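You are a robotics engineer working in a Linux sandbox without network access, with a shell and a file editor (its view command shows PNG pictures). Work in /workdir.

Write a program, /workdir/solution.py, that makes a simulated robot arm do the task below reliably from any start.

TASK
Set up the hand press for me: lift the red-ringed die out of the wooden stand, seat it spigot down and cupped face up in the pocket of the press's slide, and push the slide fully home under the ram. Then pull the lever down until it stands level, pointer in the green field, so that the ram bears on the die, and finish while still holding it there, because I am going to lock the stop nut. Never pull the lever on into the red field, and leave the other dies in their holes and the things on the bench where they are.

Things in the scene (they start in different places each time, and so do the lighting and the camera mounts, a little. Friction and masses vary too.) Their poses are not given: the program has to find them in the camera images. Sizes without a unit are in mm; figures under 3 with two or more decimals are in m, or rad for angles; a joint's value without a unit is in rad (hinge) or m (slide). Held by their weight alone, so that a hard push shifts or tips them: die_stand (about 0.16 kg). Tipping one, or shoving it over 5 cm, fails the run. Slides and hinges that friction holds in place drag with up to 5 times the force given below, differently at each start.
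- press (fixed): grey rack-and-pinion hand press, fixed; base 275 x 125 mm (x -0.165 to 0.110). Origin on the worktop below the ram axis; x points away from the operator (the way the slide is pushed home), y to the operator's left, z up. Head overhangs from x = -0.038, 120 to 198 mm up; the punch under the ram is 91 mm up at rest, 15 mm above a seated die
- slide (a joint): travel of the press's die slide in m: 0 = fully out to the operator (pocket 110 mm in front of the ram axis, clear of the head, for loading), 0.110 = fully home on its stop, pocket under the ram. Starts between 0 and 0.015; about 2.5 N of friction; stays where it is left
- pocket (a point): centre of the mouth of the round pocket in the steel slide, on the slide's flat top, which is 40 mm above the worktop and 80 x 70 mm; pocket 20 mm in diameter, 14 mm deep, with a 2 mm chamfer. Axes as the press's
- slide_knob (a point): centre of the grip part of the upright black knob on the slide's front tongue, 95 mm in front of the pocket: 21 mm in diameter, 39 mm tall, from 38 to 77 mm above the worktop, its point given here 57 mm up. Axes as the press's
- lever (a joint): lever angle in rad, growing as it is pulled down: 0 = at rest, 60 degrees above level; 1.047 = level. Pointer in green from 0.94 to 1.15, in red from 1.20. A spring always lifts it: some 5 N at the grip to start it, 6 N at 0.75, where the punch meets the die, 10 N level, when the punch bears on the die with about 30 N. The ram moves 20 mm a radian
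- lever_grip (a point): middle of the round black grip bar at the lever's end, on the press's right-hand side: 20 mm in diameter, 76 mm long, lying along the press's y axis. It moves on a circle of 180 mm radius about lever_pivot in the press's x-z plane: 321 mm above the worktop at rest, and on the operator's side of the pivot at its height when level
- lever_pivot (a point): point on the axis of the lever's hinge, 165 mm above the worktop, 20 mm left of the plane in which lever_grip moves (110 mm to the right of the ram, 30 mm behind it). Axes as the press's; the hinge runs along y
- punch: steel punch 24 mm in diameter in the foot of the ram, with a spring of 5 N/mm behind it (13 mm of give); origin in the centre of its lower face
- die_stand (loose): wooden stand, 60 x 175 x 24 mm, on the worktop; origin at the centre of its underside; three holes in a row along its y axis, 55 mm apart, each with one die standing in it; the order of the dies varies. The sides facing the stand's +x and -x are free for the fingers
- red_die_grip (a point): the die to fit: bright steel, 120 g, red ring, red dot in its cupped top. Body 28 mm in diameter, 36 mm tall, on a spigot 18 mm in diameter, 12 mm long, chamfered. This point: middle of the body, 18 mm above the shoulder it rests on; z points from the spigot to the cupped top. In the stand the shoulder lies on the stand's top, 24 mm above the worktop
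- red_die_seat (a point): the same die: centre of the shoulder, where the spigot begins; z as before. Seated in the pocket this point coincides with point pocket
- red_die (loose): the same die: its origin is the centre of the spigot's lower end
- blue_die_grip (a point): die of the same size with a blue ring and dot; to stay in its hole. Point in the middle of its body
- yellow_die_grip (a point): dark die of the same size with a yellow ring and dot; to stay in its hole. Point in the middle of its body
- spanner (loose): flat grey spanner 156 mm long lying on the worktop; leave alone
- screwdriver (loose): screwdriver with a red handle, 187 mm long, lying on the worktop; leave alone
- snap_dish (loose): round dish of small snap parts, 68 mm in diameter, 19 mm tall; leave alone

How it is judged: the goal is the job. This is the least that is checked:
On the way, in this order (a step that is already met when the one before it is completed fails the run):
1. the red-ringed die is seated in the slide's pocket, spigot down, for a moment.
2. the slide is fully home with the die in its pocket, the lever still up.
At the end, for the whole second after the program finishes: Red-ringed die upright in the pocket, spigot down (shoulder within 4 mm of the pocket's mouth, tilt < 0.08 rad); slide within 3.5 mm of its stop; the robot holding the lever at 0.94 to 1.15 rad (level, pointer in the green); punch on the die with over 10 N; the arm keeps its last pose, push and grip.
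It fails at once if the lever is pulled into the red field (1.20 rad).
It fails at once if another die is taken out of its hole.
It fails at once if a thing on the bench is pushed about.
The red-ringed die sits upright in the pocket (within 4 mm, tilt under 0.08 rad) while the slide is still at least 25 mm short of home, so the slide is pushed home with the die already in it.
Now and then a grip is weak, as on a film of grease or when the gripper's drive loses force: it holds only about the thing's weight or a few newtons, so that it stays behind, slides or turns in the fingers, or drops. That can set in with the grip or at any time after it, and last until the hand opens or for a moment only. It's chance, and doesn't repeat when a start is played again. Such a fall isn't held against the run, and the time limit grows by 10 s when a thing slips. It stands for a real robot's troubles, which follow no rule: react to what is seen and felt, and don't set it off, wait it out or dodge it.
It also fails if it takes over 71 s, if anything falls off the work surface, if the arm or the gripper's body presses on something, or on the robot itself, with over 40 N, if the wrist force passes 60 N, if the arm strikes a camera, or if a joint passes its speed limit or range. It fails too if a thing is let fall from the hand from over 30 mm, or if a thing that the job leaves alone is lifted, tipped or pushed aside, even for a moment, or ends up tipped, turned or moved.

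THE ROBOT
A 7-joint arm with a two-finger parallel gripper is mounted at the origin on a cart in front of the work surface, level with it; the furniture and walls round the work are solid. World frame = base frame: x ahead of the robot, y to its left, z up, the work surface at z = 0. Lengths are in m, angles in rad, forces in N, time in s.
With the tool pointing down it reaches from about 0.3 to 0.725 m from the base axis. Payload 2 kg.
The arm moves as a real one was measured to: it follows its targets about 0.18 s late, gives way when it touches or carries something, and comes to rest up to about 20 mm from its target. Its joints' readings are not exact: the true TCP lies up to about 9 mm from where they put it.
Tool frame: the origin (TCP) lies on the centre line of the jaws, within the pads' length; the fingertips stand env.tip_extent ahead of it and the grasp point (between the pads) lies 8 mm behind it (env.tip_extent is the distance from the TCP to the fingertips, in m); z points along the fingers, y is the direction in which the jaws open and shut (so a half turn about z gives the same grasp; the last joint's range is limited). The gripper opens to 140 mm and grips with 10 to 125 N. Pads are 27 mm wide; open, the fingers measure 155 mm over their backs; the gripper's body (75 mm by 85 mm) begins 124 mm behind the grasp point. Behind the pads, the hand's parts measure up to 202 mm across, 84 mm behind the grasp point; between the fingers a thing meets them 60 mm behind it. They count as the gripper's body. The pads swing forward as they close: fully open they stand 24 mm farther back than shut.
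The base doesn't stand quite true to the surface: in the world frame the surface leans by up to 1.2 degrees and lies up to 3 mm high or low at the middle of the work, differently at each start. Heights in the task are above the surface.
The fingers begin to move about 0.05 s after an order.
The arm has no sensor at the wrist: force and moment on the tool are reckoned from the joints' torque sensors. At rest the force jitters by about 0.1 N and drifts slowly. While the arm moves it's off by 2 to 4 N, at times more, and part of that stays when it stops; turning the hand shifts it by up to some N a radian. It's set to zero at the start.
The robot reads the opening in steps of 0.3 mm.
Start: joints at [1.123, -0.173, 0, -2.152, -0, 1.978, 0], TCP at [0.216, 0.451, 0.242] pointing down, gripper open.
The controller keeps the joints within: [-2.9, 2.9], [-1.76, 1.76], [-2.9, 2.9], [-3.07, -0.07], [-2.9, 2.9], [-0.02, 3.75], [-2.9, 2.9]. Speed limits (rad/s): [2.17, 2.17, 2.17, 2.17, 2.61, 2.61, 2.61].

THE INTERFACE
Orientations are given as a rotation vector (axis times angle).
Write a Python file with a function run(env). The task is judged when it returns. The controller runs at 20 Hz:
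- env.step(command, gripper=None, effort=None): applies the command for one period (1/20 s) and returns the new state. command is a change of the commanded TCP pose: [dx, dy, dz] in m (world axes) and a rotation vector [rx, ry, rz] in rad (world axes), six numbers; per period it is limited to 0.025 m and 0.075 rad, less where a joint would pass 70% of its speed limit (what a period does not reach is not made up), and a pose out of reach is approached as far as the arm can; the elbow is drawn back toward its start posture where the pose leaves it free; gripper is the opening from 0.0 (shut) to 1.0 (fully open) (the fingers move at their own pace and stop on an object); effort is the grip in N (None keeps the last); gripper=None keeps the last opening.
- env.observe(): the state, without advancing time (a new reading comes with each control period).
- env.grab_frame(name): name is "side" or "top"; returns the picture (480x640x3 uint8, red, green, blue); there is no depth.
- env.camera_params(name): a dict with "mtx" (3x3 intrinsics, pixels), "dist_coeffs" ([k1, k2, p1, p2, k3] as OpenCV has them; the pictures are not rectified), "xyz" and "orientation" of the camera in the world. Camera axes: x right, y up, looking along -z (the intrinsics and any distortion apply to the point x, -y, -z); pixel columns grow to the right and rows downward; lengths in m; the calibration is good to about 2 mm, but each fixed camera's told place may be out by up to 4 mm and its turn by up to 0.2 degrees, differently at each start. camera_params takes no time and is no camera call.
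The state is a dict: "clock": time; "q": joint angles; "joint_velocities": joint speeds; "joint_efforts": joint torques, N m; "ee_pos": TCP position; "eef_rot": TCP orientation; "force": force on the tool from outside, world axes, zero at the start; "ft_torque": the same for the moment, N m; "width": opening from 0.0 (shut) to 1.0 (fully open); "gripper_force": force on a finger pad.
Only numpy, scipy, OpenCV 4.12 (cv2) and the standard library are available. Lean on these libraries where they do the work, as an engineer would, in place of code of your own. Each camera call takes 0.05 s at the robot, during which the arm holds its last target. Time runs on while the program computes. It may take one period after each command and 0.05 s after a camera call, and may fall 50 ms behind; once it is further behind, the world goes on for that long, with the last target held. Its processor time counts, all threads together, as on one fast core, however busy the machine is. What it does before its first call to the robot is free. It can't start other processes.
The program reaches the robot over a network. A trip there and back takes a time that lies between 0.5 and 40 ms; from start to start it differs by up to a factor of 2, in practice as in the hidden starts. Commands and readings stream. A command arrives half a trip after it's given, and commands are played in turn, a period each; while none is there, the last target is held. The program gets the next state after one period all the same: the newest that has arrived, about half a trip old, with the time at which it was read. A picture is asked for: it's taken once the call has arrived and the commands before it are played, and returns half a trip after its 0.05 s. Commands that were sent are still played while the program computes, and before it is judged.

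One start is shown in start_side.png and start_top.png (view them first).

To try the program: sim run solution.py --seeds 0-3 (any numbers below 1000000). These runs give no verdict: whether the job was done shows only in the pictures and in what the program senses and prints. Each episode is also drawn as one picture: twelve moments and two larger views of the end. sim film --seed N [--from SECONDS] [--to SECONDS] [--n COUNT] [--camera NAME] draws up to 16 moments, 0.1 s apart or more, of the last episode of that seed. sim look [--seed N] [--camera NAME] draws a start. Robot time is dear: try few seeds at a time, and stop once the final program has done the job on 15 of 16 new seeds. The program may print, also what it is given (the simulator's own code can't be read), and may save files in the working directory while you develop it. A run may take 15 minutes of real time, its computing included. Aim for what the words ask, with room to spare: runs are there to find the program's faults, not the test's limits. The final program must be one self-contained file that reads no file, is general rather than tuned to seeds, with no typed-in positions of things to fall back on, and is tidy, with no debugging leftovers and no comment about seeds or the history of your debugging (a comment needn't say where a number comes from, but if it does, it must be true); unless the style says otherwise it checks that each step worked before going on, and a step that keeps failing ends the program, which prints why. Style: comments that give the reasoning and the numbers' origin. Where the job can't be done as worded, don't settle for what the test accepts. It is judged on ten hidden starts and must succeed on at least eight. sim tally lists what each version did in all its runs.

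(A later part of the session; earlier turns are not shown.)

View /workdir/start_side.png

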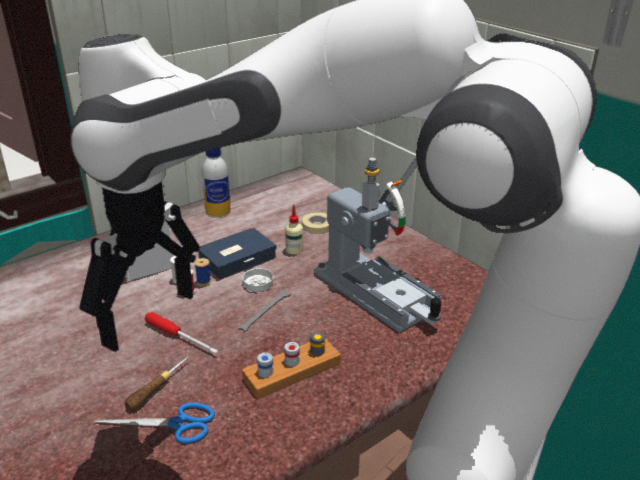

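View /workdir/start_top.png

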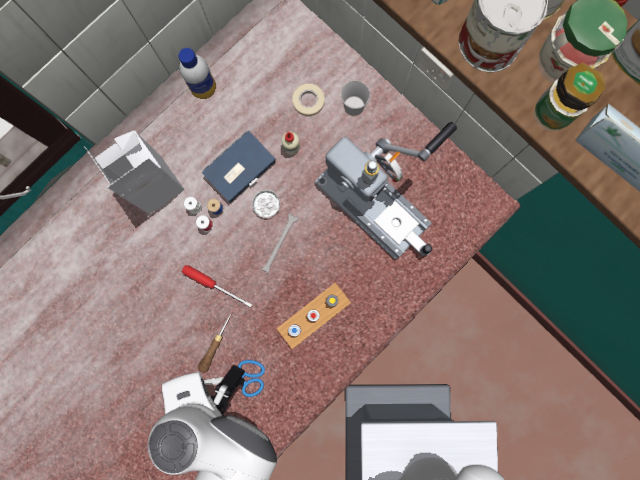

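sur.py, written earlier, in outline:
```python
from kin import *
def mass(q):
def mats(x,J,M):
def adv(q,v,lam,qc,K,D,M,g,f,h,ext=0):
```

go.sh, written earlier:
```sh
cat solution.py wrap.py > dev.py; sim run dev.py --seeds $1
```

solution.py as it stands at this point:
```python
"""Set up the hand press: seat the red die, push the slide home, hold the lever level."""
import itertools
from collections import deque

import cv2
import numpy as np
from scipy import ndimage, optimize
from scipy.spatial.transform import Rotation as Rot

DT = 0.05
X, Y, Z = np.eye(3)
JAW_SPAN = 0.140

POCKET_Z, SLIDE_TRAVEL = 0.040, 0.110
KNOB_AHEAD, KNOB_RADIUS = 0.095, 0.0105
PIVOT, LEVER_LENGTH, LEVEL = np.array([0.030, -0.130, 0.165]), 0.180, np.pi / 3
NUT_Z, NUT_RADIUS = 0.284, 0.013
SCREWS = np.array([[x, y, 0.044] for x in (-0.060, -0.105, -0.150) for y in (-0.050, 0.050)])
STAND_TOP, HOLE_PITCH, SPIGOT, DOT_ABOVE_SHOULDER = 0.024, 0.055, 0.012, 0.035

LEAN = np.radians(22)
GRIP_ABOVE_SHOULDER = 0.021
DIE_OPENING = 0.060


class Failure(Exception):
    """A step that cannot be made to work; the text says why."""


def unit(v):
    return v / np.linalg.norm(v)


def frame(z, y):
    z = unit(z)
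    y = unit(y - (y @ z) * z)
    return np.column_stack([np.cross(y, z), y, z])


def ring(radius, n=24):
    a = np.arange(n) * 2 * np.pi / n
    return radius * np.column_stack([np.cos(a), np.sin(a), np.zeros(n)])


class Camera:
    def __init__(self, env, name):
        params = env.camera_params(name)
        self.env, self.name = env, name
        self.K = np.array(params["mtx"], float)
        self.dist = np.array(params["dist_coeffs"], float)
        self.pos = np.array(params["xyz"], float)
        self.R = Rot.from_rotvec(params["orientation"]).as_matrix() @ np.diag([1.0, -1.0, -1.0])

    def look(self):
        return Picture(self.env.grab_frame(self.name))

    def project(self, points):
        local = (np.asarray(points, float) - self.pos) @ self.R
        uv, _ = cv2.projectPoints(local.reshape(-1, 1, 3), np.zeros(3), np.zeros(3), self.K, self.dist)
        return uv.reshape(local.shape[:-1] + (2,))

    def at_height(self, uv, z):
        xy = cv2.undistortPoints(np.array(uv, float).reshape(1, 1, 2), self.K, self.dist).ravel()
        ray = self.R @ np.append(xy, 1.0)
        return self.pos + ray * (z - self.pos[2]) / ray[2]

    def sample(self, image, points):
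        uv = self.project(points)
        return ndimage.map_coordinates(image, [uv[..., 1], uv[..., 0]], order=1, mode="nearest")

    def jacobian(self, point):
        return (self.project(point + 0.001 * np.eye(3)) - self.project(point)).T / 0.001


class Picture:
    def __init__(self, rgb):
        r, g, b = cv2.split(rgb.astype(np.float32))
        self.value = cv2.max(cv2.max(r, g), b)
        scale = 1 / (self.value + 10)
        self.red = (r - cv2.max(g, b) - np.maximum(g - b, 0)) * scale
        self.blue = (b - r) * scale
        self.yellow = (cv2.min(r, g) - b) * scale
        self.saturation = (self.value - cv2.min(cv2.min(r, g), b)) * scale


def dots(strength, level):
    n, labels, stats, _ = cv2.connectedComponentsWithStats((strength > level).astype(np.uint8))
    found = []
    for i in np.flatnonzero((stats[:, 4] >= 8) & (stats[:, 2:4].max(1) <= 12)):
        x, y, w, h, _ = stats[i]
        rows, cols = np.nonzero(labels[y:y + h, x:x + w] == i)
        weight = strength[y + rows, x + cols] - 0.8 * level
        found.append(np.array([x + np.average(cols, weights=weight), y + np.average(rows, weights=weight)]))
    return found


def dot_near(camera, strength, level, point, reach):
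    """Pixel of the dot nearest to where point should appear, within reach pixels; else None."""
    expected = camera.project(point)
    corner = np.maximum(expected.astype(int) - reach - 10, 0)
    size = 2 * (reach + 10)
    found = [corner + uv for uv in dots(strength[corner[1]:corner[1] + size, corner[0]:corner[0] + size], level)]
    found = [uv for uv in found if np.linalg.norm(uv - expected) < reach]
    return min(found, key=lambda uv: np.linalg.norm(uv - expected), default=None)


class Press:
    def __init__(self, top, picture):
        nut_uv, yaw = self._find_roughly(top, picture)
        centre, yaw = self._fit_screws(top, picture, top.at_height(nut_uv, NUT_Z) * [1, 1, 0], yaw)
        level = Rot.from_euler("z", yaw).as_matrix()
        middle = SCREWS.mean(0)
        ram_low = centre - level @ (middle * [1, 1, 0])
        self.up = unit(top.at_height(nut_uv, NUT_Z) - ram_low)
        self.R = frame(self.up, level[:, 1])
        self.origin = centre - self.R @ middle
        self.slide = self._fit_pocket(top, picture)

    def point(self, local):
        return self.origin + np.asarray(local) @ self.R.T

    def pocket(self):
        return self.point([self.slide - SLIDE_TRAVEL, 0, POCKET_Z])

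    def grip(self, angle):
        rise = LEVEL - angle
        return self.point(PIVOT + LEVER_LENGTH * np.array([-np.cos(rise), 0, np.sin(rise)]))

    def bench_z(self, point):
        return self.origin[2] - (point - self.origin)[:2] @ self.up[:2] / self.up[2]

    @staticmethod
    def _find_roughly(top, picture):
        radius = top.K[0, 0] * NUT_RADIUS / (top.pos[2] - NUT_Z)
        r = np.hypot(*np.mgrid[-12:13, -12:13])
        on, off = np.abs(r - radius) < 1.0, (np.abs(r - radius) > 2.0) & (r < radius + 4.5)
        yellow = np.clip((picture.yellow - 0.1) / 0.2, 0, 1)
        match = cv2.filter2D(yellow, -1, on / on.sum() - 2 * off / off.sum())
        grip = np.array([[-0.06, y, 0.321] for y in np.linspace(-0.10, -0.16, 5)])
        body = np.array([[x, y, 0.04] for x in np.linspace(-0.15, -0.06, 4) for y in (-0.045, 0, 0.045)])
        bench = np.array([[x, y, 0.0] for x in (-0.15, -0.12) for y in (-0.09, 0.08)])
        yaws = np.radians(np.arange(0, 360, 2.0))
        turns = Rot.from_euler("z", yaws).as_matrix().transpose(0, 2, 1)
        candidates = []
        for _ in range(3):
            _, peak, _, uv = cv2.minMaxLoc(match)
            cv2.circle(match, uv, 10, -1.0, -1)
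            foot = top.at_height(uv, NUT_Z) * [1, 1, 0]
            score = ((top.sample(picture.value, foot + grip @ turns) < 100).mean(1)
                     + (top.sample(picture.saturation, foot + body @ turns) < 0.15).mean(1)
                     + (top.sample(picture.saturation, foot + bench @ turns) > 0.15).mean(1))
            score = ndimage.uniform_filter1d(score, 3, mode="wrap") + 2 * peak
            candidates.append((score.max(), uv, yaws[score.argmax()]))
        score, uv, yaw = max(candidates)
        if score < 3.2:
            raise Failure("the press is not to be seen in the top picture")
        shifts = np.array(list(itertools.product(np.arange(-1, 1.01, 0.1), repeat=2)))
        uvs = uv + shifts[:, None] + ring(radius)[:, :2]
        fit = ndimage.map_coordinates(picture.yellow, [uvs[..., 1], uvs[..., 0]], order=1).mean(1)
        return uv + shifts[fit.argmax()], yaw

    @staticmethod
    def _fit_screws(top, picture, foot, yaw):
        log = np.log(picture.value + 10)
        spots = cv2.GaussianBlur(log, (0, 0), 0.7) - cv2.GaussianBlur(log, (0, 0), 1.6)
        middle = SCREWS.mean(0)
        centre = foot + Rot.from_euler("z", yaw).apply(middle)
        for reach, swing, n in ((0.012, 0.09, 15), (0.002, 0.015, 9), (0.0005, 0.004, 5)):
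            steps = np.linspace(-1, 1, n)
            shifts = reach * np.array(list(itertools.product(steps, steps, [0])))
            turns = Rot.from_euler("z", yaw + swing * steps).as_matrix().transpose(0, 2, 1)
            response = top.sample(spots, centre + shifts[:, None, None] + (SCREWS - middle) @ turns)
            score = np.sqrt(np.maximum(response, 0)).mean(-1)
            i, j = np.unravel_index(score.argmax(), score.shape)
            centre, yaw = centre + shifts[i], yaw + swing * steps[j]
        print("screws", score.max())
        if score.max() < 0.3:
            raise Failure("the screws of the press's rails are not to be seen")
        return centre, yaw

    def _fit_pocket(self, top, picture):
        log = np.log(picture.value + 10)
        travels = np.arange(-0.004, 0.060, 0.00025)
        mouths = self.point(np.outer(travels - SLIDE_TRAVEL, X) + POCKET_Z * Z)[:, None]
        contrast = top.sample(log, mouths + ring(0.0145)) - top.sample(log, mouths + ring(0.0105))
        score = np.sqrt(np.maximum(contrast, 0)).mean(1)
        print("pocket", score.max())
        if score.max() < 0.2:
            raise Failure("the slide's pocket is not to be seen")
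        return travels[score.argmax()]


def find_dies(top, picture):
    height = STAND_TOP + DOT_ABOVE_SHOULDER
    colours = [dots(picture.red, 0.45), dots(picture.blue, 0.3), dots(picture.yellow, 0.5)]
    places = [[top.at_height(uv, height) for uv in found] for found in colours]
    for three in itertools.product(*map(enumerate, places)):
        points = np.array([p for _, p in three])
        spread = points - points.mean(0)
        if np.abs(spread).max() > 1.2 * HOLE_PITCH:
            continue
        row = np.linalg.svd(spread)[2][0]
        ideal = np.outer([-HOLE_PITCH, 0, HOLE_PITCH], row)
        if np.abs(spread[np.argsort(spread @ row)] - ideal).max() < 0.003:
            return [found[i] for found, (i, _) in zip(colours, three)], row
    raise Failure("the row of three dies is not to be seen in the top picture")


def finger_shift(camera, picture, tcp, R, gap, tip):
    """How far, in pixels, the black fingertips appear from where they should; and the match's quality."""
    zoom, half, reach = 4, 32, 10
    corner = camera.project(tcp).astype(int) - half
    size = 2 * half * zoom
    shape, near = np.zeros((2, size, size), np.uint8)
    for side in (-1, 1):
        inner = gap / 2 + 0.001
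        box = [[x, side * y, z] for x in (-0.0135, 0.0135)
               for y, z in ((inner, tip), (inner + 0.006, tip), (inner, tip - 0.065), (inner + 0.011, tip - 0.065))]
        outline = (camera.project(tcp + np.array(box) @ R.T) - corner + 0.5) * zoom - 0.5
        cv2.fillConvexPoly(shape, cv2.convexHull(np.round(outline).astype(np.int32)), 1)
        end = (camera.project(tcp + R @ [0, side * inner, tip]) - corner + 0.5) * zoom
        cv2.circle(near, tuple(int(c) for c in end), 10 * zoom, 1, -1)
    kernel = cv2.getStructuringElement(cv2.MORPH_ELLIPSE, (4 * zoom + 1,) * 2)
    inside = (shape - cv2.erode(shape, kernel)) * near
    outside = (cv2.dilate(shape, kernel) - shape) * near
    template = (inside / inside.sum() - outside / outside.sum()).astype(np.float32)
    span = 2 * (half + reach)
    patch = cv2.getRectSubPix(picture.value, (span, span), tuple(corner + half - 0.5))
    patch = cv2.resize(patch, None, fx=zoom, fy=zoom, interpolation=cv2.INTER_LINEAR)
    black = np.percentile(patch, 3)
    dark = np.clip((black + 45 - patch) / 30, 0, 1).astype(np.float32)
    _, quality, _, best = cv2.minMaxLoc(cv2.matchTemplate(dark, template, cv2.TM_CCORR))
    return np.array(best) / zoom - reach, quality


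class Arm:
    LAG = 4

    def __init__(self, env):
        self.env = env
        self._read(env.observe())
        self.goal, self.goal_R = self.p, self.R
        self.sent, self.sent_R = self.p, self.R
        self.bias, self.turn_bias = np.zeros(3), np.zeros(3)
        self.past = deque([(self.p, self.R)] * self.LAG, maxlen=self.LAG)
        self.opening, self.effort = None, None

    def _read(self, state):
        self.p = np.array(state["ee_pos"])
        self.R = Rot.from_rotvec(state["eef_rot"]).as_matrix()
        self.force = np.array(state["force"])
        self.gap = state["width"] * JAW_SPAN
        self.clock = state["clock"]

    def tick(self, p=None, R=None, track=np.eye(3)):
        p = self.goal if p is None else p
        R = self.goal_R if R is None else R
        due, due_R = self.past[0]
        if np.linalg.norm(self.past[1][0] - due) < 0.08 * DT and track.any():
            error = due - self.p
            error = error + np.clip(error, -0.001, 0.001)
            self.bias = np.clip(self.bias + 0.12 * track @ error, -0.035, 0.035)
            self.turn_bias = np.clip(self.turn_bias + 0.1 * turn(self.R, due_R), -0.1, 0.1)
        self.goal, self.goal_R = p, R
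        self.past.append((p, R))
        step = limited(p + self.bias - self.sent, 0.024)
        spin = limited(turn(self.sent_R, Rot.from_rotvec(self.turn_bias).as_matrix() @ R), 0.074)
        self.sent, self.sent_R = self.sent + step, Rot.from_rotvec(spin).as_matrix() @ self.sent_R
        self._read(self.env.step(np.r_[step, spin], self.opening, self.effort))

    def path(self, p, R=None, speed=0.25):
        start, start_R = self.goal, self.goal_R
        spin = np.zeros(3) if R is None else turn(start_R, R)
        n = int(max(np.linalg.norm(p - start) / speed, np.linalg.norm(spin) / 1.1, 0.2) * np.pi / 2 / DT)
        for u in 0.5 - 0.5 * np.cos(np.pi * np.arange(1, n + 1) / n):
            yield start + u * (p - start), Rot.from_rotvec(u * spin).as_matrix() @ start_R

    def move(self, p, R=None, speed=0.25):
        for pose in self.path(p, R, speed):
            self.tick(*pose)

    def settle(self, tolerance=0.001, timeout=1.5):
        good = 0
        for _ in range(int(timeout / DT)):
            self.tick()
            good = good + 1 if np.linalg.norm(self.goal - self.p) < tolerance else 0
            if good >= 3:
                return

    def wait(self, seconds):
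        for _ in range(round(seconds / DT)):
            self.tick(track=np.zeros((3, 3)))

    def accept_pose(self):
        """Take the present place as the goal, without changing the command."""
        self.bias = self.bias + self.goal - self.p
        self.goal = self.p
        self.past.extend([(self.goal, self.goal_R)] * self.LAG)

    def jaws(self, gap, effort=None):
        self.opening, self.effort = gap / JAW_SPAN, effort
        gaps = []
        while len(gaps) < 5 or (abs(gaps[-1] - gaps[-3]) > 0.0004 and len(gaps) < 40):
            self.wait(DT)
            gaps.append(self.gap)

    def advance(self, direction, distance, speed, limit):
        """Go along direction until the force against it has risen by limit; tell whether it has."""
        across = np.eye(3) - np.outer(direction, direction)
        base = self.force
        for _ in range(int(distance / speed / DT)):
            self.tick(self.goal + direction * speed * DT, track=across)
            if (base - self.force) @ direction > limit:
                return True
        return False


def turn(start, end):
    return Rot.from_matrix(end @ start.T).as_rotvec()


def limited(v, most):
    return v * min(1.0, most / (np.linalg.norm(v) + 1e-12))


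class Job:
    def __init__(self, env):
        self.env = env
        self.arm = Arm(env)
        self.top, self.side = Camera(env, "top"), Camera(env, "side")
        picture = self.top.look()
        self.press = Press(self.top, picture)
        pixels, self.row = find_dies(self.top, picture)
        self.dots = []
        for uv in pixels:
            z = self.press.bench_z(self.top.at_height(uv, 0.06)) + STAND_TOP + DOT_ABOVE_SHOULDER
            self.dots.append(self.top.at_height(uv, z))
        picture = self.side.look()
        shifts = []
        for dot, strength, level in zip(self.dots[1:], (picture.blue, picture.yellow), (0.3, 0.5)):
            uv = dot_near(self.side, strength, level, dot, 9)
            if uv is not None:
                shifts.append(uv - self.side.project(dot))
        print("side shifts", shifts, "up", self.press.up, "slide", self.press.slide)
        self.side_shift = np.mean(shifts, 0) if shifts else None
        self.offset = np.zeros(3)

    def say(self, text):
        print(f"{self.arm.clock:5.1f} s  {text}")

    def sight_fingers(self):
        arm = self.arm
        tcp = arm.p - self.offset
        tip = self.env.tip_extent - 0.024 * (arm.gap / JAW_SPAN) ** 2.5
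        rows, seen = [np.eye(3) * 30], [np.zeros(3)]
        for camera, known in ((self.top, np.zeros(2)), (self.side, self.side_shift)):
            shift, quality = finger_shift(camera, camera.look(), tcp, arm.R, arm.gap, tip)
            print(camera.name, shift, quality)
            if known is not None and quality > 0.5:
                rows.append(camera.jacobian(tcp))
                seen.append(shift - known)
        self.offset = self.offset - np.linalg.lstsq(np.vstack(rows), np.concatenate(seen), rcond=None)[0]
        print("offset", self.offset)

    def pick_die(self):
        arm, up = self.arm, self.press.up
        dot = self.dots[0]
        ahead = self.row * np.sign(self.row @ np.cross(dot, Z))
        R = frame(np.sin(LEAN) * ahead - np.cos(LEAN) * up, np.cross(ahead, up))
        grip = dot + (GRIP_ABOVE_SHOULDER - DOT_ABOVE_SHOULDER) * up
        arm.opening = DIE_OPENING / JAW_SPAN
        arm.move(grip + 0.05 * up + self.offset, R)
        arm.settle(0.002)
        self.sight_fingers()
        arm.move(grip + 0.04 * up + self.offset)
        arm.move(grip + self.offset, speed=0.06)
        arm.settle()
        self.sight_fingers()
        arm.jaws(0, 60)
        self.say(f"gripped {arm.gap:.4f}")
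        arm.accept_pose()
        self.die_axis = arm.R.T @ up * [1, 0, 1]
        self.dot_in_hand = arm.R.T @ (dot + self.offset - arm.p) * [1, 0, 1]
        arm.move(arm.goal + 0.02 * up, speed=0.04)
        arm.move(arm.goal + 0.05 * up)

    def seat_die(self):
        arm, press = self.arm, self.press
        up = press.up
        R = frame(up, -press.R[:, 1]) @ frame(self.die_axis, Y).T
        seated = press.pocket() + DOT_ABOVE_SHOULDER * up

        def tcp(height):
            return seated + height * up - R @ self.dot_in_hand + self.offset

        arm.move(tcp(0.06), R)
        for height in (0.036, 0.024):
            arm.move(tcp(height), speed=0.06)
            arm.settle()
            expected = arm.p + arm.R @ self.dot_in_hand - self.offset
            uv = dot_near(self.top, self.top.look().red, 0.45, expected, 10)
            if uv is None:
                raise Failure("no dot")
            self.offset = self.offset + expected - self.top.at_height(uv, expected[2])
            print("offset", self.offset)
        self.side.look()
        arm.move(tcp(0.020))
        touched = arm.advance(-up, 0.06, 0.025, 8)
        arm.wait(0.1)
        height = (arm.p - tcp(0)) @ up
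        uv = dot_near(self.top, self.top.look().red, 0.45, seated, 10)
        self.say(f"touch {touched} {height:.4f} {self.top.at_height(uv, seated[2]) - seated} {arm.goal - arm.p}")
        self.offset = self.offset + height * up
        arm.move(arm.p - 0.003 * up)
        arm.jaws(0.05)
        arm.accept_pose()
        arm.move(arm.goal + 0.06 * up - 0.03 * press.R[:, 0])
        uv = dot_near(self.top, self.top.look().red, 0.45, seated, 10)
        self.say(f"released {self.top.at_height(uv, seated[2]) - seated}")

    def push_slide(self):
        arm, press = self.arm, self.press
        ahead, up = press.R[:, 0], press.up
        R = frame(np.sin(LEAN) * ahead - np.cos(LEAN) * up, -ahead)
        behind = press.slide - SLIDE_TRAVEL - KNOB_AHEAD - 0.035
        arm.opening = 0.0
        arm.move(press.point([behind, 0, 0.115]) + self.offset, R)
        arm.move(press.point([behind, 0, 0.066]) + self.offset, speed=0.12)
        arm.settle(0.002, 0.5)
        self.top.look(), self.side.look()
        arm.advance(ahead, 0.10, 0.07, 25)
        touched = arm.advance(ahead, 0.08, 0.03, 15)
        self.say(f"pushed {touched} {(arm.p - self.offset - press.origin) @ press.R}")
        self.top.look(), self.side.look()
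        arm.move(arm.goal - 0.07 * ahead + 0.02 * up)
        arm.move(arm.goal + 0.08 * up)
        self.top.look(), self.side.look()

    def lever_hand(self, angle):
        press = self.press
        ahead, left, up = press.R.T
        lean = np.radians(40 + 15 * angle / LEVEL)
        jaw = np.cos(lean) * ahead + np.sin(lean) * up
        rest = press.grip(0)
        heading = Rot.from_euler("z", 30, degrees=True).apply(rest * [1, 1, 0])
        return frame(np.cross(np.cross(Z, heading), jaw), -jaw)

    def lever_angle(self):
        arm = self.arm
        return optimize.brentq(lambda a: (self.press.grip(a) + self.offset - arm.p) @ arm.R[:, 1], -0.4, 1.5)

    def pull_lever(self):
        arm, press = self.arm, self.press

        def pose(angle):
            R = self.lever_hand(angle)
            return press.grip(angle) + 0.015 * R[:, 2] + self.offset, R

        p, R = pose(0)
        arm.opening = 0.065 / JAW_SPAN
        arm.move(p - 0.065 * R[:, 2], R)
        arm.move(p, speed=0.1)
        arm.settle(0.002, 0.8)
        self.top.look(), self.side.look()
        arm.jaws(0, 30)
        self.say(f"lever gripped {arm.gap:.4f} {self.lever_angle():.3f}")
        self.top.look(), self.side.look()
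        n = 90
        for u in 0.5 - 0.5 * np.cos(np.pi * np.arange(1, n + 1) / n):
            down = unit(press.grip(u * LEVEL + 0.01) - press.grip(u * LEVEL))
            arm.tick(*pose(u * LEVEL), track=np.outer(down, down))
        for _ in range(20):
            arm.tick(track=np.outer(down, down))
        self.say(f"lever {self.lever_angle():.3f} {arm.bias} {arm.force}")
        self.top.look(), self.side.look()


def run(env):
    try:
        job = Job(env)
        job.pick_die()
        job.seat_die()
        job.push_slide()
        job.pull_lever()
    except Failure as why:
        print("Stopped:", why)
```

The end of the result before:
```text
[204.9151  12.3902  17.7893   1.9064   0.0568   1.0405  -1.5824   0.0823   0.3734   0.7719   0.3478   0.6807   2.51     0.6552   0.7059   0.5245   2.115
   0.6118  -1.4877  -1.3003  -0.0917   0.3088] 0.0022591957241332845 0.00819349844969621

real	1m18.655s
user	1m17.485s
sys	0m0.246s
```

```bash
cd /workdir; cat > arm.py <<'E'
from collections import deque
import numpy as np
from scipy.spatial.transform import Rotation as Rot
DT=.05;JAW_SPAN=.14
def turn(start, end):
    return Rot.from_matrix(end @ start.T).as_rotvec()
class Arm:
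    LINKS = [(0, 0.333, 0), (0, 0, -1), (0, 0.316, 1), (0.0825, 0, 1), (-0.0825, 0.384, -1), (0, 0, 1), (0.088, 0, 1)]
    TOP_SPEED = 0.66 * np.array([2.17] * 4 + [2.61] * 3)
    JOINT_SPRING = np.diag([40.0, 30, 50, 25, 35, 25, 10])
    TOOL_SPRING = np.diag([200.0] * 3 + [12.0] * 3)
    FRICTION = np.array([0.37, 0.77, 0.35, 0.70, 0.70, 0.65, 0.50])
    LAG = 4; KP=.4; KI=.06; EPS=.004; FF=.8; TV=.3; SM=.6

    def __init__(self, env):
        self.env = env
        self._read(env.observe())
        self.goal, self.goal_R = self.p, self.R
        self.sent, self.sent_R = self.p, self.R
        self.bias, self.slip = np.zeros(6), np.zeros(7)
        self.past = deque([(self.p, self.R)] * self.LAG, maxlen=self.LAG)
        self.opening, self.effort = None, None

    def _read(self, state):
        self.p = np.array(state["ee_pos"])
        self.R = Rot.from_rotvec(state["eef_rot"]).as_matrix()
        self.q = state["q"]

    def _jacobian(self):
        R, p, columns = np.eye(3), np.zeros(3), []
        for (a, d, twist), angle in zip(self.LINKS, self.q):
            c, s, flat = np.cos(angle), np.sin(angle), 1 - abs(twist)
            p = p + R @ [a, -twist * d, flat * d]
            R = R @ [[c, -s, 0], [s * flat, c * flat, -twist], [s * twist, c * twist, flat]]
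            columns.append((R[:, 2], p))
        axes, places = np.array(columns).transpose(1, 0, 2)
        return np.hstack([np.cross(axes, self.p - places), axes]).T

    def tick(self, p=None, R=None):
        p = self.goal if p is None else p
        R = self.goal_R if R is None else R
        due, due_R = self.past[0]
        error = np.r_[due - self.p, turn(self.R, due_R)]
        velocity = np.r_[p - self.goal, turn(self.goal_R, R)] / DT
        J = self._jacobian()
        inverse = np.linalg.pinv(J)
        self.slip += self.SM * (np.clip(inverse @ (error + self.TV * velocity) / self.EPS, -1, 1) - self.slip)
        friction = J @ np.linalg.solve(self.JOINT_SPRING + J.T @ self.TOOL_SPRING @ J, self.FF * self.FRICTION * self.slip)
        fast = np.linalg.norm(self.past[1][0] - due) / DT / 0.08
        self.bias += self.KI * error / (1 + fast ** 2)
        extra = self.bias + friction + self.KP * error
        self.goal, self.goal_R = p, R
        self.past.append((p, R))
        step = np.r_[p + extra[:3] - self.sent, turn(self.sent_R, Rot.from_rotvec(extra[3:]).as_matrix() @ R)]
        step /= max(1, np.linalg.norm(step[:3]) / 0.024, np.linalg.norm(step[3:]) / 0.074, np.abs(inverse @ step / DT / self.TOP_SPEED).max())
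        self.sent, self.sent_R = self.sent + step[:3], Rot.from_rotvec(step[3:]).as_matrix() @ self.sent_R
        self._read(self.env.step(step, self.opening, self.effort))

    def move(self, p, R=None, speed=0.25):
        start, start_R = self.goal, self.goal_R
        spin = np.zeros(3) if R is None else turn(start_R, R)
        n = int(max(np.linalg.norm(p - start) / speed, np.linalg.norm(spin) / 0.85, 0.3) * np.pi / 2 / DT)
        for u in 0.5 - 0.5 * np.cos(np.pi * np.arange(1, n + 1) / n):
            self.tick(start + u * (p - start), Rot.from_rotvec(u * spin).as_matrix() @ start_R)
E
cat > tune.py <<'E'
from sur import *
from arm import Arm
from multiprocessing import Pool
class Env:
    def __init__(s,x,f,b):s.x=x;s.f=f;s.b=b;s.q=Q0.copy();s.qc=Q0.copy();s.T=fk(Q0);s.v=np.zeros(7);s.lam=np.zeros(7);s.h=[Q0]*40;s.log=[];s.t=0
    def observe(s):
        T=fk(s.q);return dict(q=s.q,ee_pos=T[:3,3],eef_rot=Rot.from_matrix(T[:3,:3]).as_rotvec())
    def step(s,c,g,e):
        s.T[:3,3]+=c[:3];s.T[:3,:3]=Rot.from_rotvec(c[3:]).as_matrix()@s.T[:3,:3];q=s.qc;J=jac(q);Ji=np.linalg.pinv(J);q=q-.05*(np.eye(7)-Ji@J)[:,2]*q[2]
        for _ in range(2):
            T=fk(q);q=q+Ji@np.r_[s.T[:3,3]-T[:3,3],Rot.from_matrix(s.T[:3,:3]@T[:3,:3].T).as_rotvec()]
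        m=mats(s.x,jac(s.q),mass(s.q))
        for i in range(4):
            s.h.append(s.qc+(q-s.qc)*(i+1)/4);s.q,s.v=adv(s.q,s.v,s.lam,s.h[-1-int(round(s.x[7]/.0125))],*m,s.f,.0125,s.b)
        s.qc=q;o=s.observe();s.log.append((s.arm.past[1][0]-o['ee_pos'],s.arm.goal-o['ee_pos']));return o
X=np.load('data/X.npy');r=np.radians
def ev(P):
    for k,v in P.items():setattr(Arm,k,v)
    out=[]
    for x,f,b in((X,np.array([.37,.77,.35,.68,.7,.65,.55]),np.array([.3,1.8,.3,-1.3,0,0,0])),(np.array([400,15,50,2,.1,1,1,.06]),np.array([.5,1,.5,1.15,.7,.87,.4]),np.zeros(7)),(np.r_[X[:7],.11],np.array([.37,.77,.35,.68,.7,.65,.55])*.8,np.array([.3,1.8,.3,-1.3,0,0,0]))):
        e=Env(x,f,b);a=Arm(e);e.arm=a;m=[]
        def hold(n):
            for _ in range(n):a.tick()
            m.append(np.linalg.norm([l[1] for l in e.log[-3:]],axis=1).max())
        def lat(n0):m.append(np.linalg.norm([l[0][:2] for l in e.log[n0:]],axis=1).max())
        g=np.array([.43,.3,.047]);Z=np.array([0,0,1.])
        a.move(g+.05*Z,ori(r(-60),r(22)));hold(12);a.move(g+[.005,-.003,0],speed=.06);hold(12);m.append(max(l[1][2] for l in e.log[-20:]).clip(0));n=len(e.log)
        a.move(a.goal+.02*Z,speed=.04);hold(4);m.pop();lat(n);a.move(a.goal+.05*Z);h=np.array([.59,.06,.12]);a.move(h,ori(r(30),r(22)));a.move(h-.025*Z,speed=.06);hold(12)
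        a.move(h-.037*Z+[.003,-.002,0],speed=.06);hold(12);n=len(e.log)
        for i in range(20):a.tick(a.goal-.00125*Z)
        lat(n+6);hold(40);out.append(m)
    return np.array(out)*1e3
if __name__=='__main__':
    B=dict(LAG=4,KP=.4,KI=.06,EPS=.004,FF=.8,TV=.3,SM=.6)
    import sys;B.update(eval(sys.argv[1]))
    V=[{}]+[{k:v} for k,vs in eval(sys.argv[2]).items() for v in vs]
    for v,o in zip(V,Pool(4).map(ev,[{**B,**v} for v in V])):print(v,round(o.mean(),2),np.round(o.max(0),1),np.round(o.mean(1),1))
E
time OMP_NUM_THREADS=1 python3 tune.py "{}" "dict(LAG=[3,5,6],KP=[0,.8],KI=[.03,.1,.15],EPS=[.002,.008],FF=[0,.6,1.],TV=[.1,.6],SM=[.3,1])"
```

```text
{} 1.52 [2.2 1.1 2.5 1.7 3.8 3.4 2.3 1. ] [1.6 0.8 2.2]
{'LAG': 3} 1.87 [3.1 1.8 3.8 1.8 3.8 3.6 1.4 1.1] [1.9 1.4 2.3]
{'LAG': 5} 1.24 [1.2 1.3 1.2 2.  4.2 2.2 1.9 0.7] [1.2 0.8 1.7]
{'LAG': 6} 1.32 [2.1 2.  0.  1.8 3.8 1.4 1.8 0.9] [1.5 1.1 1.4]
{'KP': 0} 1.64 [2.6 1.8 3.8 1.6 2.7 2.4 1.  1. ] [1.8 1.1 2.1]
{'KP': 0.8} 3.02 [ 2.1  1.7  1.2  2.1  9.9 12.5 10.9  2.9] [3.  0.8 5.3]
{'KI': 0.03} 1.55 [2.8 1.5 2.6 1.6 3.6 3.  1.6 0.8] [1.6 0.9 2.1]
{'KI': 0.1} 1.86 [1.8 1.  2.7 2.  5.3 4.1 3.7 1.7] [1.9 0.9 2.8]
{'KI': 0.15} 2.41 [1.5 1.7 2.9 3.1 7.7 6.  6.  1.1] [2.6 0.9 3.7]
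{'EPS': 0.002} 1.75 [2.1 1.3 2.8 1.6 4.4 3.5 3.5 2.1] [1.9 0.8 2.6]
{'EPS': 0.008} 1.41 [2.4 1.3 1.9 1.9 2.9 3.1 1.5 0.9] [1.4 1.1 1.7]
{'FF': 0} 1.8 [3.1 2.  1.4 5.2 3.5 2.2 1.1 0.9] [1.9 1.3 2.2]
{'FF': 0.6} 1.46 [2.7 1.3 1.9 2.3 2.8 3.1 0.9 0.8] [1.6 1.1 1.7]
{'FF': 1.0} 1.83 [1.3 1.2 2.9 2.2 6.5 3.4 4.4 1.6] [1.8 0.9 2.9]
{'TV': 0.1} 1.63 [2.1 1.9 1.4 1.7 4.5 3.2 2.8 0.9] [1.7 1.1 2.2]
{'TV': 0.6} 1.6 [2.2 1.2 2.9 1.6 3.7 3.5 1.9 1.2] [1.6 1.  2.2]
{'SM': 0.3} 1.51 [2.2 1.3 2.6 1.8 2.  4.4 1.3 0.7] [1.5 1.  2. ]
{'SM': 1} 1.4 [2.1 1.  2.4 1.5 3.9 3.1 1.8 0.7] [1.4 0.8 2. ]

real	0m28.044s
user	1m17.831s
sys	0m0.406s
```

```bash
cd /workdir; OMP_NUM_THREADS=1 python3 tune.py "dict(LAG=5,KP=.25,EPS=.006,SM=1,FF=.75)" "dict(LAG=[6],KP=[0,.4],KI=[.03,.09],EPS=[.004,.009],FF=[.6,.9],TV=[.15,.5])"
```

```text
{} 1.19 [1.8 1.7 0.8 2.1 2.4 1.5 2.  0.9] [1.1 1.  1.4]
{'LAG': 6} 1.4 [2.5 2.7 0.  1.8 2.8 1.2 1.6 0.9] [1.5 1.4 1.2]
{'KP': 0} 1.27 [2.  2.6 1.3 2.2 2.5 1.3 1.6 0.8] [1.1 1.2 1.5]
{'KP': 0.4} 1.23 [1.8 1.3 0.4 1.8 2.8 1.9 2.2 0.8] [1.2 0.9 1.5]
{'KI': 0.03} 1.4 [2.6 1.9 1.2 2.1 2.2 1.4 2.2 1.3] [1.3 1.3 1.6]
{'KI': 0.09} 1.11 [1.7 1.3 0.9 1.8 2.5 1.8 2.1 0.8] [1.1 0.8 1.4]
{'EPS': 0.004} 1.1 [1.4 1.6 1.2 1.9 2.7 1.9 1.5 0.6] [1.  0.9 1.4]
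{'EPS': 0.009} 1.29 [2.  2.3 0.4 2.4 2.4 1.4 2.  0.9] [1.3 1.3 1.3]
{'FF': 0.6} 1.19 [1.7 2.6 0.6 2.3 2.8 1.3 1.4 0.9] [1.2 1.2 1.2]
{'FF': 0.9} 1.2 [1.4 1.2 1.1 1.4 2.7 1.7 2.3 1. ] [1.1 1.  1.5]
{'TV': 0.15} 1.04 [1.5 1.5 0.  1.8 2.5 1.2 1.9 1. ] [1.1 0.9 1.2]
{'TV': 0.5} 1.24 [1.8 1.8 1.3 2.  2.3 1.8 1.9 0.9] [1.1 1.  1.6]
```

```bash
cd /workdir; python3 - <<'E'
s=open('solution.py').read()
head=s[:s.index('class Arm:')]
head=head.replace('        print("screws", score.max())\n','').replace('        print("pocket", score.max())\n','')
head=head.replace('''        self.saturation =''','''        self.green = (g - cv2.max(r, b)) * scale
        self.saturation =''')
head=head.replace('''    @staticmethod
    def _find_roughly''','''    def dial(self, angle, radius, y):
        rise = LEVEL - np.asarray(angle)
        return self.point(np.stack(np.broadcast_arrays(
            PIVOT[0] - radius * np.cos(rise), y, PIVOT[2] + radius * np.sin(rise)), -1))

    def knob_travel(self, top, picture, around):
        log = np.log(picture.value + 10)
        travels = around + np.arange(-0.03, 0.015, 0.00025)
        knobs = self.point(np.outer(travels - SLIDE_TRAVEL - KNOB_AHEAD, X) + 0.064 * Z)[:, None]
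        contrast = top.sample(log, knobs + ring(0.015)) - top.sample(log, knobs + ring(0.008))
        return travels[np.sqrt(np.maximum(contrast, 0)).mean(1).argmax()]

    @staticmethod
    def _find_roughly''').replace('''        rise = LEVEL - angle
        return self.point(PIVOT + LEVER_LENGTH * np.array([-np.cos(rise), 0, np.sin(rise)]))
''','''        return self.dial(angle, LEVER_LENGTH, PIVOT[1])
''').replace('''def unit(v):''','''class Setback(Exception):
    """A step went wrong in a way that another try may mend."""


def turn(start, end):
    return Rot.from_matrix(end @ start.T).as_rotvec()


def unit(v):''')
body='''class Arm:
    LINKS = [(0, 0.333, 0), (0, 0, -1), (0, 0.316, 1), (0.0825, 0, 1), (-0.0825, 0.384, -1), (0, 0, 1), (0.088, 0, 1)]
    TOP_SPEED = 0.66 * np.array([2.17] * 4 + [2.61] * 3)
    JOINT_SPRING = np.diag([40.0, 30, 50, 25, 35, 25, 10])
    TOOL_SPRING = np.diag([200.0] * 3 + [12.0] * 3)
    FRICTION = 0.75 * np.array([0.37, 0.77, 0.35, 0.70, 0.70, 0.65, 0.50])
    LAG = 5
    MOST_FORCE = 38

    def __init__(self, env):
        self.env = env
        self._read(env.observe())
        self.felt = self.force
        self.sent, self.sent_R = self.p, self.R
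        self.bias = np.zeros(6)
        self.goal_R = self.R
        self.stay()
        self.opening, self.effort = None, None

    def _read(self, state):
        self.p = np.array(state["ee_pos"])
        self.R = Rot.from_rotvec(state["eef_rot"]).as_matrix()
        self.q = np.array(state["q"])
        self.force = np.array(state["force"])
        self.gap = state["width"] * JAW_SPAN
        self.clock = state["clock"]

    def stay(self):
        self.goal = self.p
        self.past = deque([(self.goal, self.goal_R)] * self.LAG, maxlen=self.LAG)

    def _jacobian(self):
        R, p, columns = np.eye(3), np.zeros(3), []
        for (a, d, twist), angle in zip(self.LINKS, self.q):
            c, s, flat = np.cos(angle), np.sin(angle), 1 - abs(twist)
            p = p + R @ [a, -twist * d, flat * d]
            R = R @ [[c, -s, 0], [s * flat, c * flat, -twist], [s * twist, c * twist, flat]]
            columns.append((R[:, 2], p))
        axes, places = np.array(columns).transpose(1, 0, 2)
        return np.hstack([np.cross(axes, self.p - places), axes]).T

    def tick(self, p=None, R=None, yields=None, learn=True):
        p = self.goal if p is None else p
        R = self.goal_R if R is None else R
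        due, due_R = self.past[0]
        error = np.r_[due - self.p, turn(self.R, due_R)]
        if yields is not None:
            error[:3] -= (error[:3] @ yields) * yields
        velocity = np.r_[p - self.goal, turn(self.goal_R, R)] / DT
        J = self._jacobian()
        inverse = np.linalg.pinv(J)
        sense = np.clip(inverse @ (error + 0.18 * velocity) / 0.005, -1, 1)
        friction = J @ np.linalg.solve(self.JOINT_SPRING + J.T @ self.TOOL_SPRING @ J, self.FRICTION * sense)
        if learn:
            haste = np.linalg.norm(self.past[1][0] - due) / DT / 0.08
            self.bias = self.bias + 0.07 * error / (1 + haste ** 2)
        extra = self.bias + friction + 0.3 * error
        self.goal, self.goal_R = p, R
        self.past.append((p, R))
        step = np.r_[p + extra[:3] - self.sent, turn(self.sent_R, Rot.from_rotvec(extra[3:]).as_matrix() @ R)]
        step /= max(1, np.linalg.norm(step[:3]) / 0.024, np.linalg.norm(step[3:]) / 0.074,
                    np.abs(inverse @ step / DT / self.TOP_SPEED).max())
        self.sent, self.sent_R = self.sent + step[:3], Rot.from_rotvec(step[3:]).as_matrix() @ self.sent_R
        self._read(self.env.step(step, self.opening, self.effort))
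        self.felt = self.felt + 0.4 * (self.force - self.felt)
        if np.linalg.norm(self.force) > self.MOST_FORCE and self.goal is p and learn:
            self.bias = np.zeros(6)
            self.goal_R = self.R
            self.stay()
            self.wait(0.4)
            raise Setback("the hand ran into something")

    def path(self, p, R=None, speed=0.25):
        start, start_R = self.goal, self.goal_R
        spin = np.zeros(3) if R is None else turn(start_R, R)
        n = int(max(np.linalg.norm(p - start) / speed, np.linalg.norm(spin) / 0.85, 0.3) * np.pi / 2 / DT)
        for u in 0.5 - 0.5 * np.cos(np.pi * np.arange(1, n + 1) / n):
            yield start + u * (p - start), Rot.from_rotvec(u * spin).as_matrix() @ start_R

    def move(self, p, R=None, speed=0.25, check=None):
        for pose in self.path(p, R, speed):
            self.tick(*pose)
            if check:
                check()

    def settle(self, tolerance=0.0015, timeout=1.2):
        good = 0
        for _ in range(int(timeout / DT)):
            self.tick()
            good = good + 1 if np.linalg.norm(self.goal - self.p) < tolerance else 0
            if good >= 2:
                return

    def wait(self, seconds):
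        for _ in range(round(seconds / DT)):
            self.tick(learn=False)

    def jaws(self, gap, effort=None):
        self.opening, self.effort = gap / JAW_SPAN, effort
        gaps = []
        while len(gaps) < 5 or (abs(gaps[-1] - gaps[-3]) > 0.0004 and len(gaps) < 40):
            self.wait(DT)
            gaps.append(self.gap)

    def press_on(self, direction, distance, speed, limit):
        free_force, free_bias = self.felt, self.bias
        start, trail = self.p, deque(maxlen=6)
        for _ in range(int((distance + 0.08) / speed(self.p) / DT) * 3):
            self.tick(self.goal + direction * speed(self.p) * DT, yields=direction)
            trail.append((self.p - start) @ direction)
            stalled = len(trail) == trail.maxlen and trail[-1] - trail[0] < 0.0012
            push = (free_force - self.felt) @ direction
            if push > limit(self.p) * (1 if stalled else 1.4) or trail[-1] > distance:
                break
        reached = self.p
        self.bias = free_bias
        self.stay()
        self.wait(0.25)
        return reached


class Job:
    def __init__(self, env):
        self.env = env
        self.arm = Arm(env)
        self.home = self.arm.p, self.arm.R
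        self.top, self.side = Camera(env, "top"), Camera(env, "side")
        picture = self.top.look()
        self.press = Press(self.top, picture)
        print("knob", self.press.knob_travel(self.top, picture, self.press.slide) - self.press.slide)
        pixels, self.row = find_dies(self.top, picture)
        self.dots = []
        for uv in pixels:
            z = self.press.bench_z(self.top.at_height(uv, 0.06)) + STAND_TOP + DOT_ABOVE_SHOULDER
            self.dots.append(self.top.at_height(uv, z))
        picture = self.side.look()
        shifts = []
        for dot, strength, level in zip(self.dots[1:], (picture.blue, picture.yellow), (0.3, 0.5)):
            uv = dot_near(self.side, strength, level, dot, 9)
            if uv is not None:
                shifts.append(uv - self.side.project(dot))
        print("side shifts", len(shifts), "up", self.press.up, "slide", self.press.slide)
        self.side_shift = np.mean(shifts, 0) if shifts else None
        self.offset = np.zeros(3)

    def say(self, text):
        print(f"{self.arm.clock:5.1f} s  {text}")

    def sight_fingers(self):
        arm = self.arm
        tcp = arm.p - self.offset
        tip = self.env.tip_extent - 0.024 * (arm.gap / JAW_SPAN) ** 2.5
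        rows, seen = [np.eye(3) * 30], [np.zeros(3)]
        qs = []
        for camera, known in ((self.top, np.zeros(2)), (self.side, self.side_shift)):
            shift, quality = finger_shift(camera, camera.look(), tcp, arm.R, arm.gap, tip)
            qs.append(round(quality, 2))
            if known is not None and quality > 0.5:
                rows.append(camera.jacobian(tcp))
                seen.append(shift - known)
        self.offset = self.offset - np.linalg.lstsq(np.vstack(rows), np.concatenate(seen), rcond=None)[0]
        print("offset", self.offset, qs)

    def red_dot(self, expected, reach=10):
        uv = dot_near(self.top, self.top.look().red, 0.45, expected, reach)
        return None if uv is None else self.top.at_height(uv, expected[2])

    def check_die_held(self):
        if abs(self.arm.gap - 0.026) > 0.006:
            raise Setback("the die is no longer between the fingers")

    def pick_die(self):
        arm, up = self.arm, self.press.up
        dot = self.dots[0]
        ahead = self.row * np.sign(self.row @ np.cross(dot, Z))
        R = frame(np.sin(LEAN) * ahead - np.cos(LEAN) * up, np.cross(ahead, up))
        grip = dot + (GRIP_ABOVE_SHOULDER - DOT_ABOVE_SHOULDER) * up
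        arm.opening = DIE_OPENING / JAW_SPAN
        arm.move(grip + 0.05 * up + self.offset, R)
        arm.settle(0.002)
        self.sight_fingers()
        arm.move(grip + 0.04 * up + self.offset)
        arm.move(grip + self.offset, speed=0.07)
        arm.settle(0.0012)
        arm.jaws(0, 60)
        self.check_die_held()
        self.die_axis = arm.R.T @ up * [1, 0, 1]
        self.dot_in_hand = arm.R.T @ (dot + self.offset - arm.p) * [1, 0, 1]
        self.say(f"gripped {arm.gap:.4f} {arm.p - grip - self.offset}")
        arm.stay()
        arm.move(arm.goal + 0.07 * up, speed=0.09, check=self.check_die_held)

    def seat_die(self):
        arm, press = self.arm, self.press
        up = press.up
        R = frame(up, -press.R[:, 1]) @ frame(self.die_axis, Y).T
        seated = press.pocket() + DOT_ABOVE_SHOULDER * up

        def tcp(height):
            return seated + height * up - R @ self.dot_in_hand + self.offset

        def aim(height):
            arm.move(tcp(height), speed=0.06, check=self.check_die_held)
            arm.settle()
            expected = arm.p + arm.R @ self.dot_in_hand - self.offset
            dot = self.red_dot(expected)
            if dot is None:
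                raise Setback("the die is not to be seen in the hand")
            self.offset = self.offset + expected - dot
            print("aim", expected - dot)

        arm.move(tcp(0.055), R, check=self.check_die_held)
        aim(0.036)
        for _ in range(3):
            arm.move(tcp(0.024), speed=0.06, check=self.check_die_held)
            arm.settle(0.002, 0.6)
            reached = arm.press_on(-up, 0.04, lambda p: 0.025, lambda p: 5)
            self.check_die_held()
            height = (reached - tcp(0)) @ up
            dot = self.red_dot(seated)
            if dot is None:
                raise Setback("the die is not to be seen in the hand")
            miss = np.linalg.norm(dot - seated)
            self.say(f"touch {height:.4f} {(dot - seated) @ press.R}")
            if miss < (0.004 if abs(height) < 0.005 else 0.002):
                break
            standing = self.top.at_height(self.top.project(dot), seated[2] + SPIGOT)
            self.dot_in_hand = arm.R.T @ (standing + self.offset - arm.p)
        else:
            raise Failure("the die's spigot does not go into the pocket")
        if abs(height) < 0.005:
            self.offset = self.offset + height * up
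        arm.jaws(0.05)
        arm.move(arm.goal + 0.055 * up - 0.02 * press.R[:, 0], speed=0.15)

    def go_behind_knob(self):
        arm, press = self.arm, self.press
        ahead, up = press.R[:, 0], press.up
        R = frame(np.sin(LEAN) * ahead - np.cos(LEAN) * up, -ahead)
        behind = press.slide - SLIDE_TRAVEL - KNOB_AHEAD - 0.04
        arm.move(press.point([behind, 0, 0.115]) + self.offset, R)
        arm.opening = 0.0
        arm.move(press.point([behind, 0, 0.064]) + self.offset, speed=0.12)
        arm.settle(0.003, 0.6)

    def check_seated(self):
        press = self.press
        picture = self.top.look()
        press.slide = press.knob_travel(self.top, picture, press.slide)
        seated = press.pocket() + DOT_ABOVE_SHOULDER * press.up
        uv = dot_near(self.top, picture.red, 0.45, seated, 10)
        self.say(f"seated {press.slide} {(self.top.at_height(uv, seated[2]) - seated) @ press.R}")
        uv = dot_near(self.side, self.side.look().red, 0.45, seated, 12)
        print("side", None if uv is None else uv - self.side.project(seated) - self.side_shift)

    def push_slide(self):
        arm, press = self.arm, self.press
        ahead, up = press.R[:, 0], press.up
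        home = press.point([-KNOB_AHEAD - KNOB_RADIUS - 0.010, 0, 0.064]) + self.offset

        def short(p):
            return (home - p) @ ahead

        reached = arm.press_on(ahead, short(arm.p) + 0.01, lambda p: 0.07 if short(p) > 0.025 else 0.03, lambda p: 18)
        arm.move(arm.goal - 0.075 * ahead + 0.03 * up, speed=0.15)
        self.say(f"pushed {short(reached):.4f} knob {SLIDE_TRAVEL - press.knob_travel(self.top, self.top.look(), SLIDE_TRAVEL):.4f}")

    def lever_pose(self, angle):
        press = self.press
        ahead, _, up = press.R.T
        lean = np.radians(40 + 15 * angle / LEVEL)
        jaw = np.cos(lean) * ahead + np.sin(lean) * up
        heading = Rot.from_euler("z", 30, degrees=True).apply(press.grip(0) * [1, 1, 0])
        R = frame(np.cross(np.cross(Z, heading), jaw), -jaw)
        return press.grip(angle) + 0.015 * R[:, 2] + self.offset, R

    def felt_angle(self):
        arm = self.arm
        return optimize.brentq(lambda a: (self.press.grip(a) + self.offset - arm.p) @ arm.R[:, 1], -0.4, 1.5)

    def sight_dial(self):
        expected = self.press.dial(1.045, 0.078, -0.051)
        uv = dot_near(self.side, self.side.look().green, 0.25, expected, 10)
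        return None if uv is None else uv - self.side.project(expected)

    def seen_angle(self, shift):
        if shift is None:
            return None
        picture = self.side.look()
        angles = np.arange(0.6, 1.4, 0.01)
        uv = self.side.project(self.press.dial(angles[:, None], 0.083, np.linspace(-0.052, -0.068, 6))) + shift
        orange = ((picture.yellow > 0.22) & (picture.red + picture.yellow > 0.25) & (picture.green < -0.15) & (picture.saturation > 0.6)).astype(np.float32)
        hits = ndimage.map_coordinates(orange, [uv[..., 1], uv[..., 0]], order=1).mean(1)
        return hits @ angles / hits.sum() if hits.max() > 0.4 else None

    def pull_lever(self):
        arm, press = self.arm, self.press
        p, R = self.lever_pose(0)
        arm.opening = 0.065 / JAW_SPAN
        arm.move(p - 0.09 * R[:, 2], R)
        arm.move(p, speed=0.12)
        arm.settle(0.002, 0.8)
        free = arm.felt
        shift = self.sight_dial()
        arm.jaws(0, 40)
        self.say(f"lever gripped {arm.gap:.4f} {self.felt_angle():.3f} {shift}")

        def lead(angle):
            p, R = self.lever_pose(angle)
            load = arm.felt - free
            arm.tick(p + 0.001 * (load - (load @ R[:, 1]) * R[:, 1]), R)

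        n = 80
        for u in 0.5 - 0.5 * np.cos(np.pi * np.arange(1, n + 1) / n):
            lead(u * LEVEL)
        for _ in range(3):
            for _ in range(15):
                lead(LEVEL)
            self.say(f"lever {self.felt_angle():.3f} {self.seen_angle(shift)} {arm.felt - free} {arm.gap:.4f}")


def run(env):
    try:
        job = Job(env)
        job.pick_die()
        job.seat_die()
        job.go_behind_knob()
        job.check_seated()
        job.push_slide()
        job.pull_lever()
    except (Failure, Setback) as why:
        print("Stopped:", why)
'''
open('solution.py','w').write(head+body)
E
sed -i 's/_J\[0\].bias/_J[0].bias[:3]/' wrap.py; time bash go.sh 1-4
```

```text
seed 1: ran (35.66 s, 0.15 s of it while the program computed)
  peaks (forces smoothed over 0.04 s; joint_speed as a share of its limit): {'wrist_N': 26.63, 'joint_speed': 0.72}
  printed:
    key 46338
    knob 0.0005000000000000282
    side shifts 2 up [0.015  0.0013 0.9999] slide 0.005000000000000008
    offset [ 0.01   -0.0064  0.    ] [0.71, 0.64]
      6.4 s  gripped 0.0251 [0.0017 0.0003 0.0003]
    aim [-0.002  -0.0014 -0.    ]
     14.5 s  touch -0.0009 [ 0.0005 -0.001   0.    ]
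     19.6 s  seated 0.005500000000000036 [0.0001 0.     0.    ]
    side [-0.593   0.5138]
     23.6 s  pushed 0.0008 knob -0.0003
     27.6 s  lever gripped 0.0187 -0.003 [ 2.4257 -0.4366]
     32.4 s  lever 1.010 1.015852059882696 [ 0.4175  2.4121 11.6752] 0.0184
     33.2 s  lever 1.020 1.020290460311442 [-1.3204  2.9535 12.3609] 0.0184
     34.0 s  lever 1.027 1.0320946081532032 [ 2.8944  2.3013 11.8889] 0.0184
seed 2: ran (37.09 s)
  peaks (forces smoothed over 0.04 s; joint_speed as a share of its limit): {'wrist_N': 24.79, 'joint_speed': 0.71}
  printed:
    key 90351
    knob 0.000250000000000028
    side shifts 2 up [-0.0036 -0.0165  0.9999] slide 0.00825000000000001
    offset [ 0.0037 -0.0034 -0.0023] [0.69, 0.63]
      7.4 s  gripped 0.0248 [0.001  0.0008 0.0008]
    aim [-0.0002  0.0006 -0.    ]
     15.6 s  touch 0.0000 [ 0.0011 -0.0003 -0.    ]
     20.8 s  seated 0.008500000000000039 [ 0.0011 -0.     -0.    ]
    side [-0.2609 -0.3734]
     24.7 s  pushed 0.0026 knob 0.0007
     29.1 s  lever gripped 0.0187 0.015 [-3.407   0.8779]
     33.9 s  lever 1.011 0.9936092090242695 [-0.3628  1.0076 12.9309] 0.0187
     34.7 s  lever 1.037 1.01452646172448 [-0.7339  1.3984 11.7155] 0.0187
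     35.5 s  lever 1.042 1.0223385197537578 [-1.6094  1.0709 12.1035] 0.0187
seed 3: ran (36.85 s)
  peaks (forces smoothed over 0.04 s; joint_speed as a share of its limit): {'wrist_N': 29.81, 'joint_speed': 0.72}
  printed:
    key 98249
    knob 0.0007500000000000284
    side shifts 2 up [-0.0179 -0.0034  0.9998] slide 0.0012500000000000046
    offset [ 0.0064  0.0045 -0.0039] [0.76, 0.61]
      7.0 s  gripped 0.0251 [0.0021 0.0005 0.0012]
    aim [-0.0034 -0.0038  0.    ]
     15.2 s  touch -0.0048 [ 0.0021 -0.0003 -0.    ]
     20.2 s  seated 0.0037500000000000346 [-0.0014  0.0005  0.    ]
    side [0.6492 0.5968]
     24.5 s  pushed -0.0007 knob -0.0000
     28.9 s  lever gripped 0.0187 -0.016 [-2.1678  0.65  ]
     33.6 s  lever 1.007 1.0302629175371267 [ 1.033   3.0195 12.8556] 0.0187
     34.5 s  lever 1.022 1.0479544112790509 [ 3.0372  4.8612 12.9483] 0.0187
     35.3 s  lever 1.036 1.0594937048735442 [ 2.4982  4.3471 12.7182] 0.0187
seed 4: ran (36.03 s, 0.06 s of it while the program computed)
  peaks (forces smoothed over 0.04 s; joint_speed as a share of its limit): {'wrist_N': 24.49, 'joint_speed': 0.72}
  printed:
    key 91956
    knob 2.7755575615628914e-17
    side shifts 2 up [0.0104 0.003  0.9999] slide 0.00800000000000001
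    offset [ 0.0117 -0.0018  0.0028] [0.75, 0.53]
      7.0 s  gripped 0.0251 [0.0009 0.0005 0.0005]
    aim [-0.0009 -0.0017 -0.    ]
     14.5 s  touch -0.0001 [ 0.0013 -0.0001  0.    ]
     19.7 s  seated 0.008750000000000039 [ 0.0008 -0.0001  0.    ]
    side [-1.0652  0.0812]
     23.9 s  pushed 0.0011 knob 0.0012
     28.1 s  lever gripped 0.0187 0.002 [-0.2311 -1.2207]
     32.8 s  lever 1.018 1.0095528997559313 [-0.5307  2.1079 12.6556] 0.0187
     33.6 s  lever 1.024 1.015176684823555 [-1.4538  1.897  12.6844] 0.0187
     34.5 s  lever 1.041 1.0362313755349981 [ 0.1695  2.4638 12.2888] 0.0187
seed 1 drawn, picture: /workdir/pics/film_13_1.png
seed 2 drawn, picture: /workdir/pics/film_13_2.png
seed 3 drawn, picture: /workdir/pics/film_13_3.png
seed 4 drawn, picture: /workdir/pics/film_13_4.png
4 run

real	2m16.329s
user	0m0.062s
sys	0m0.031s
```

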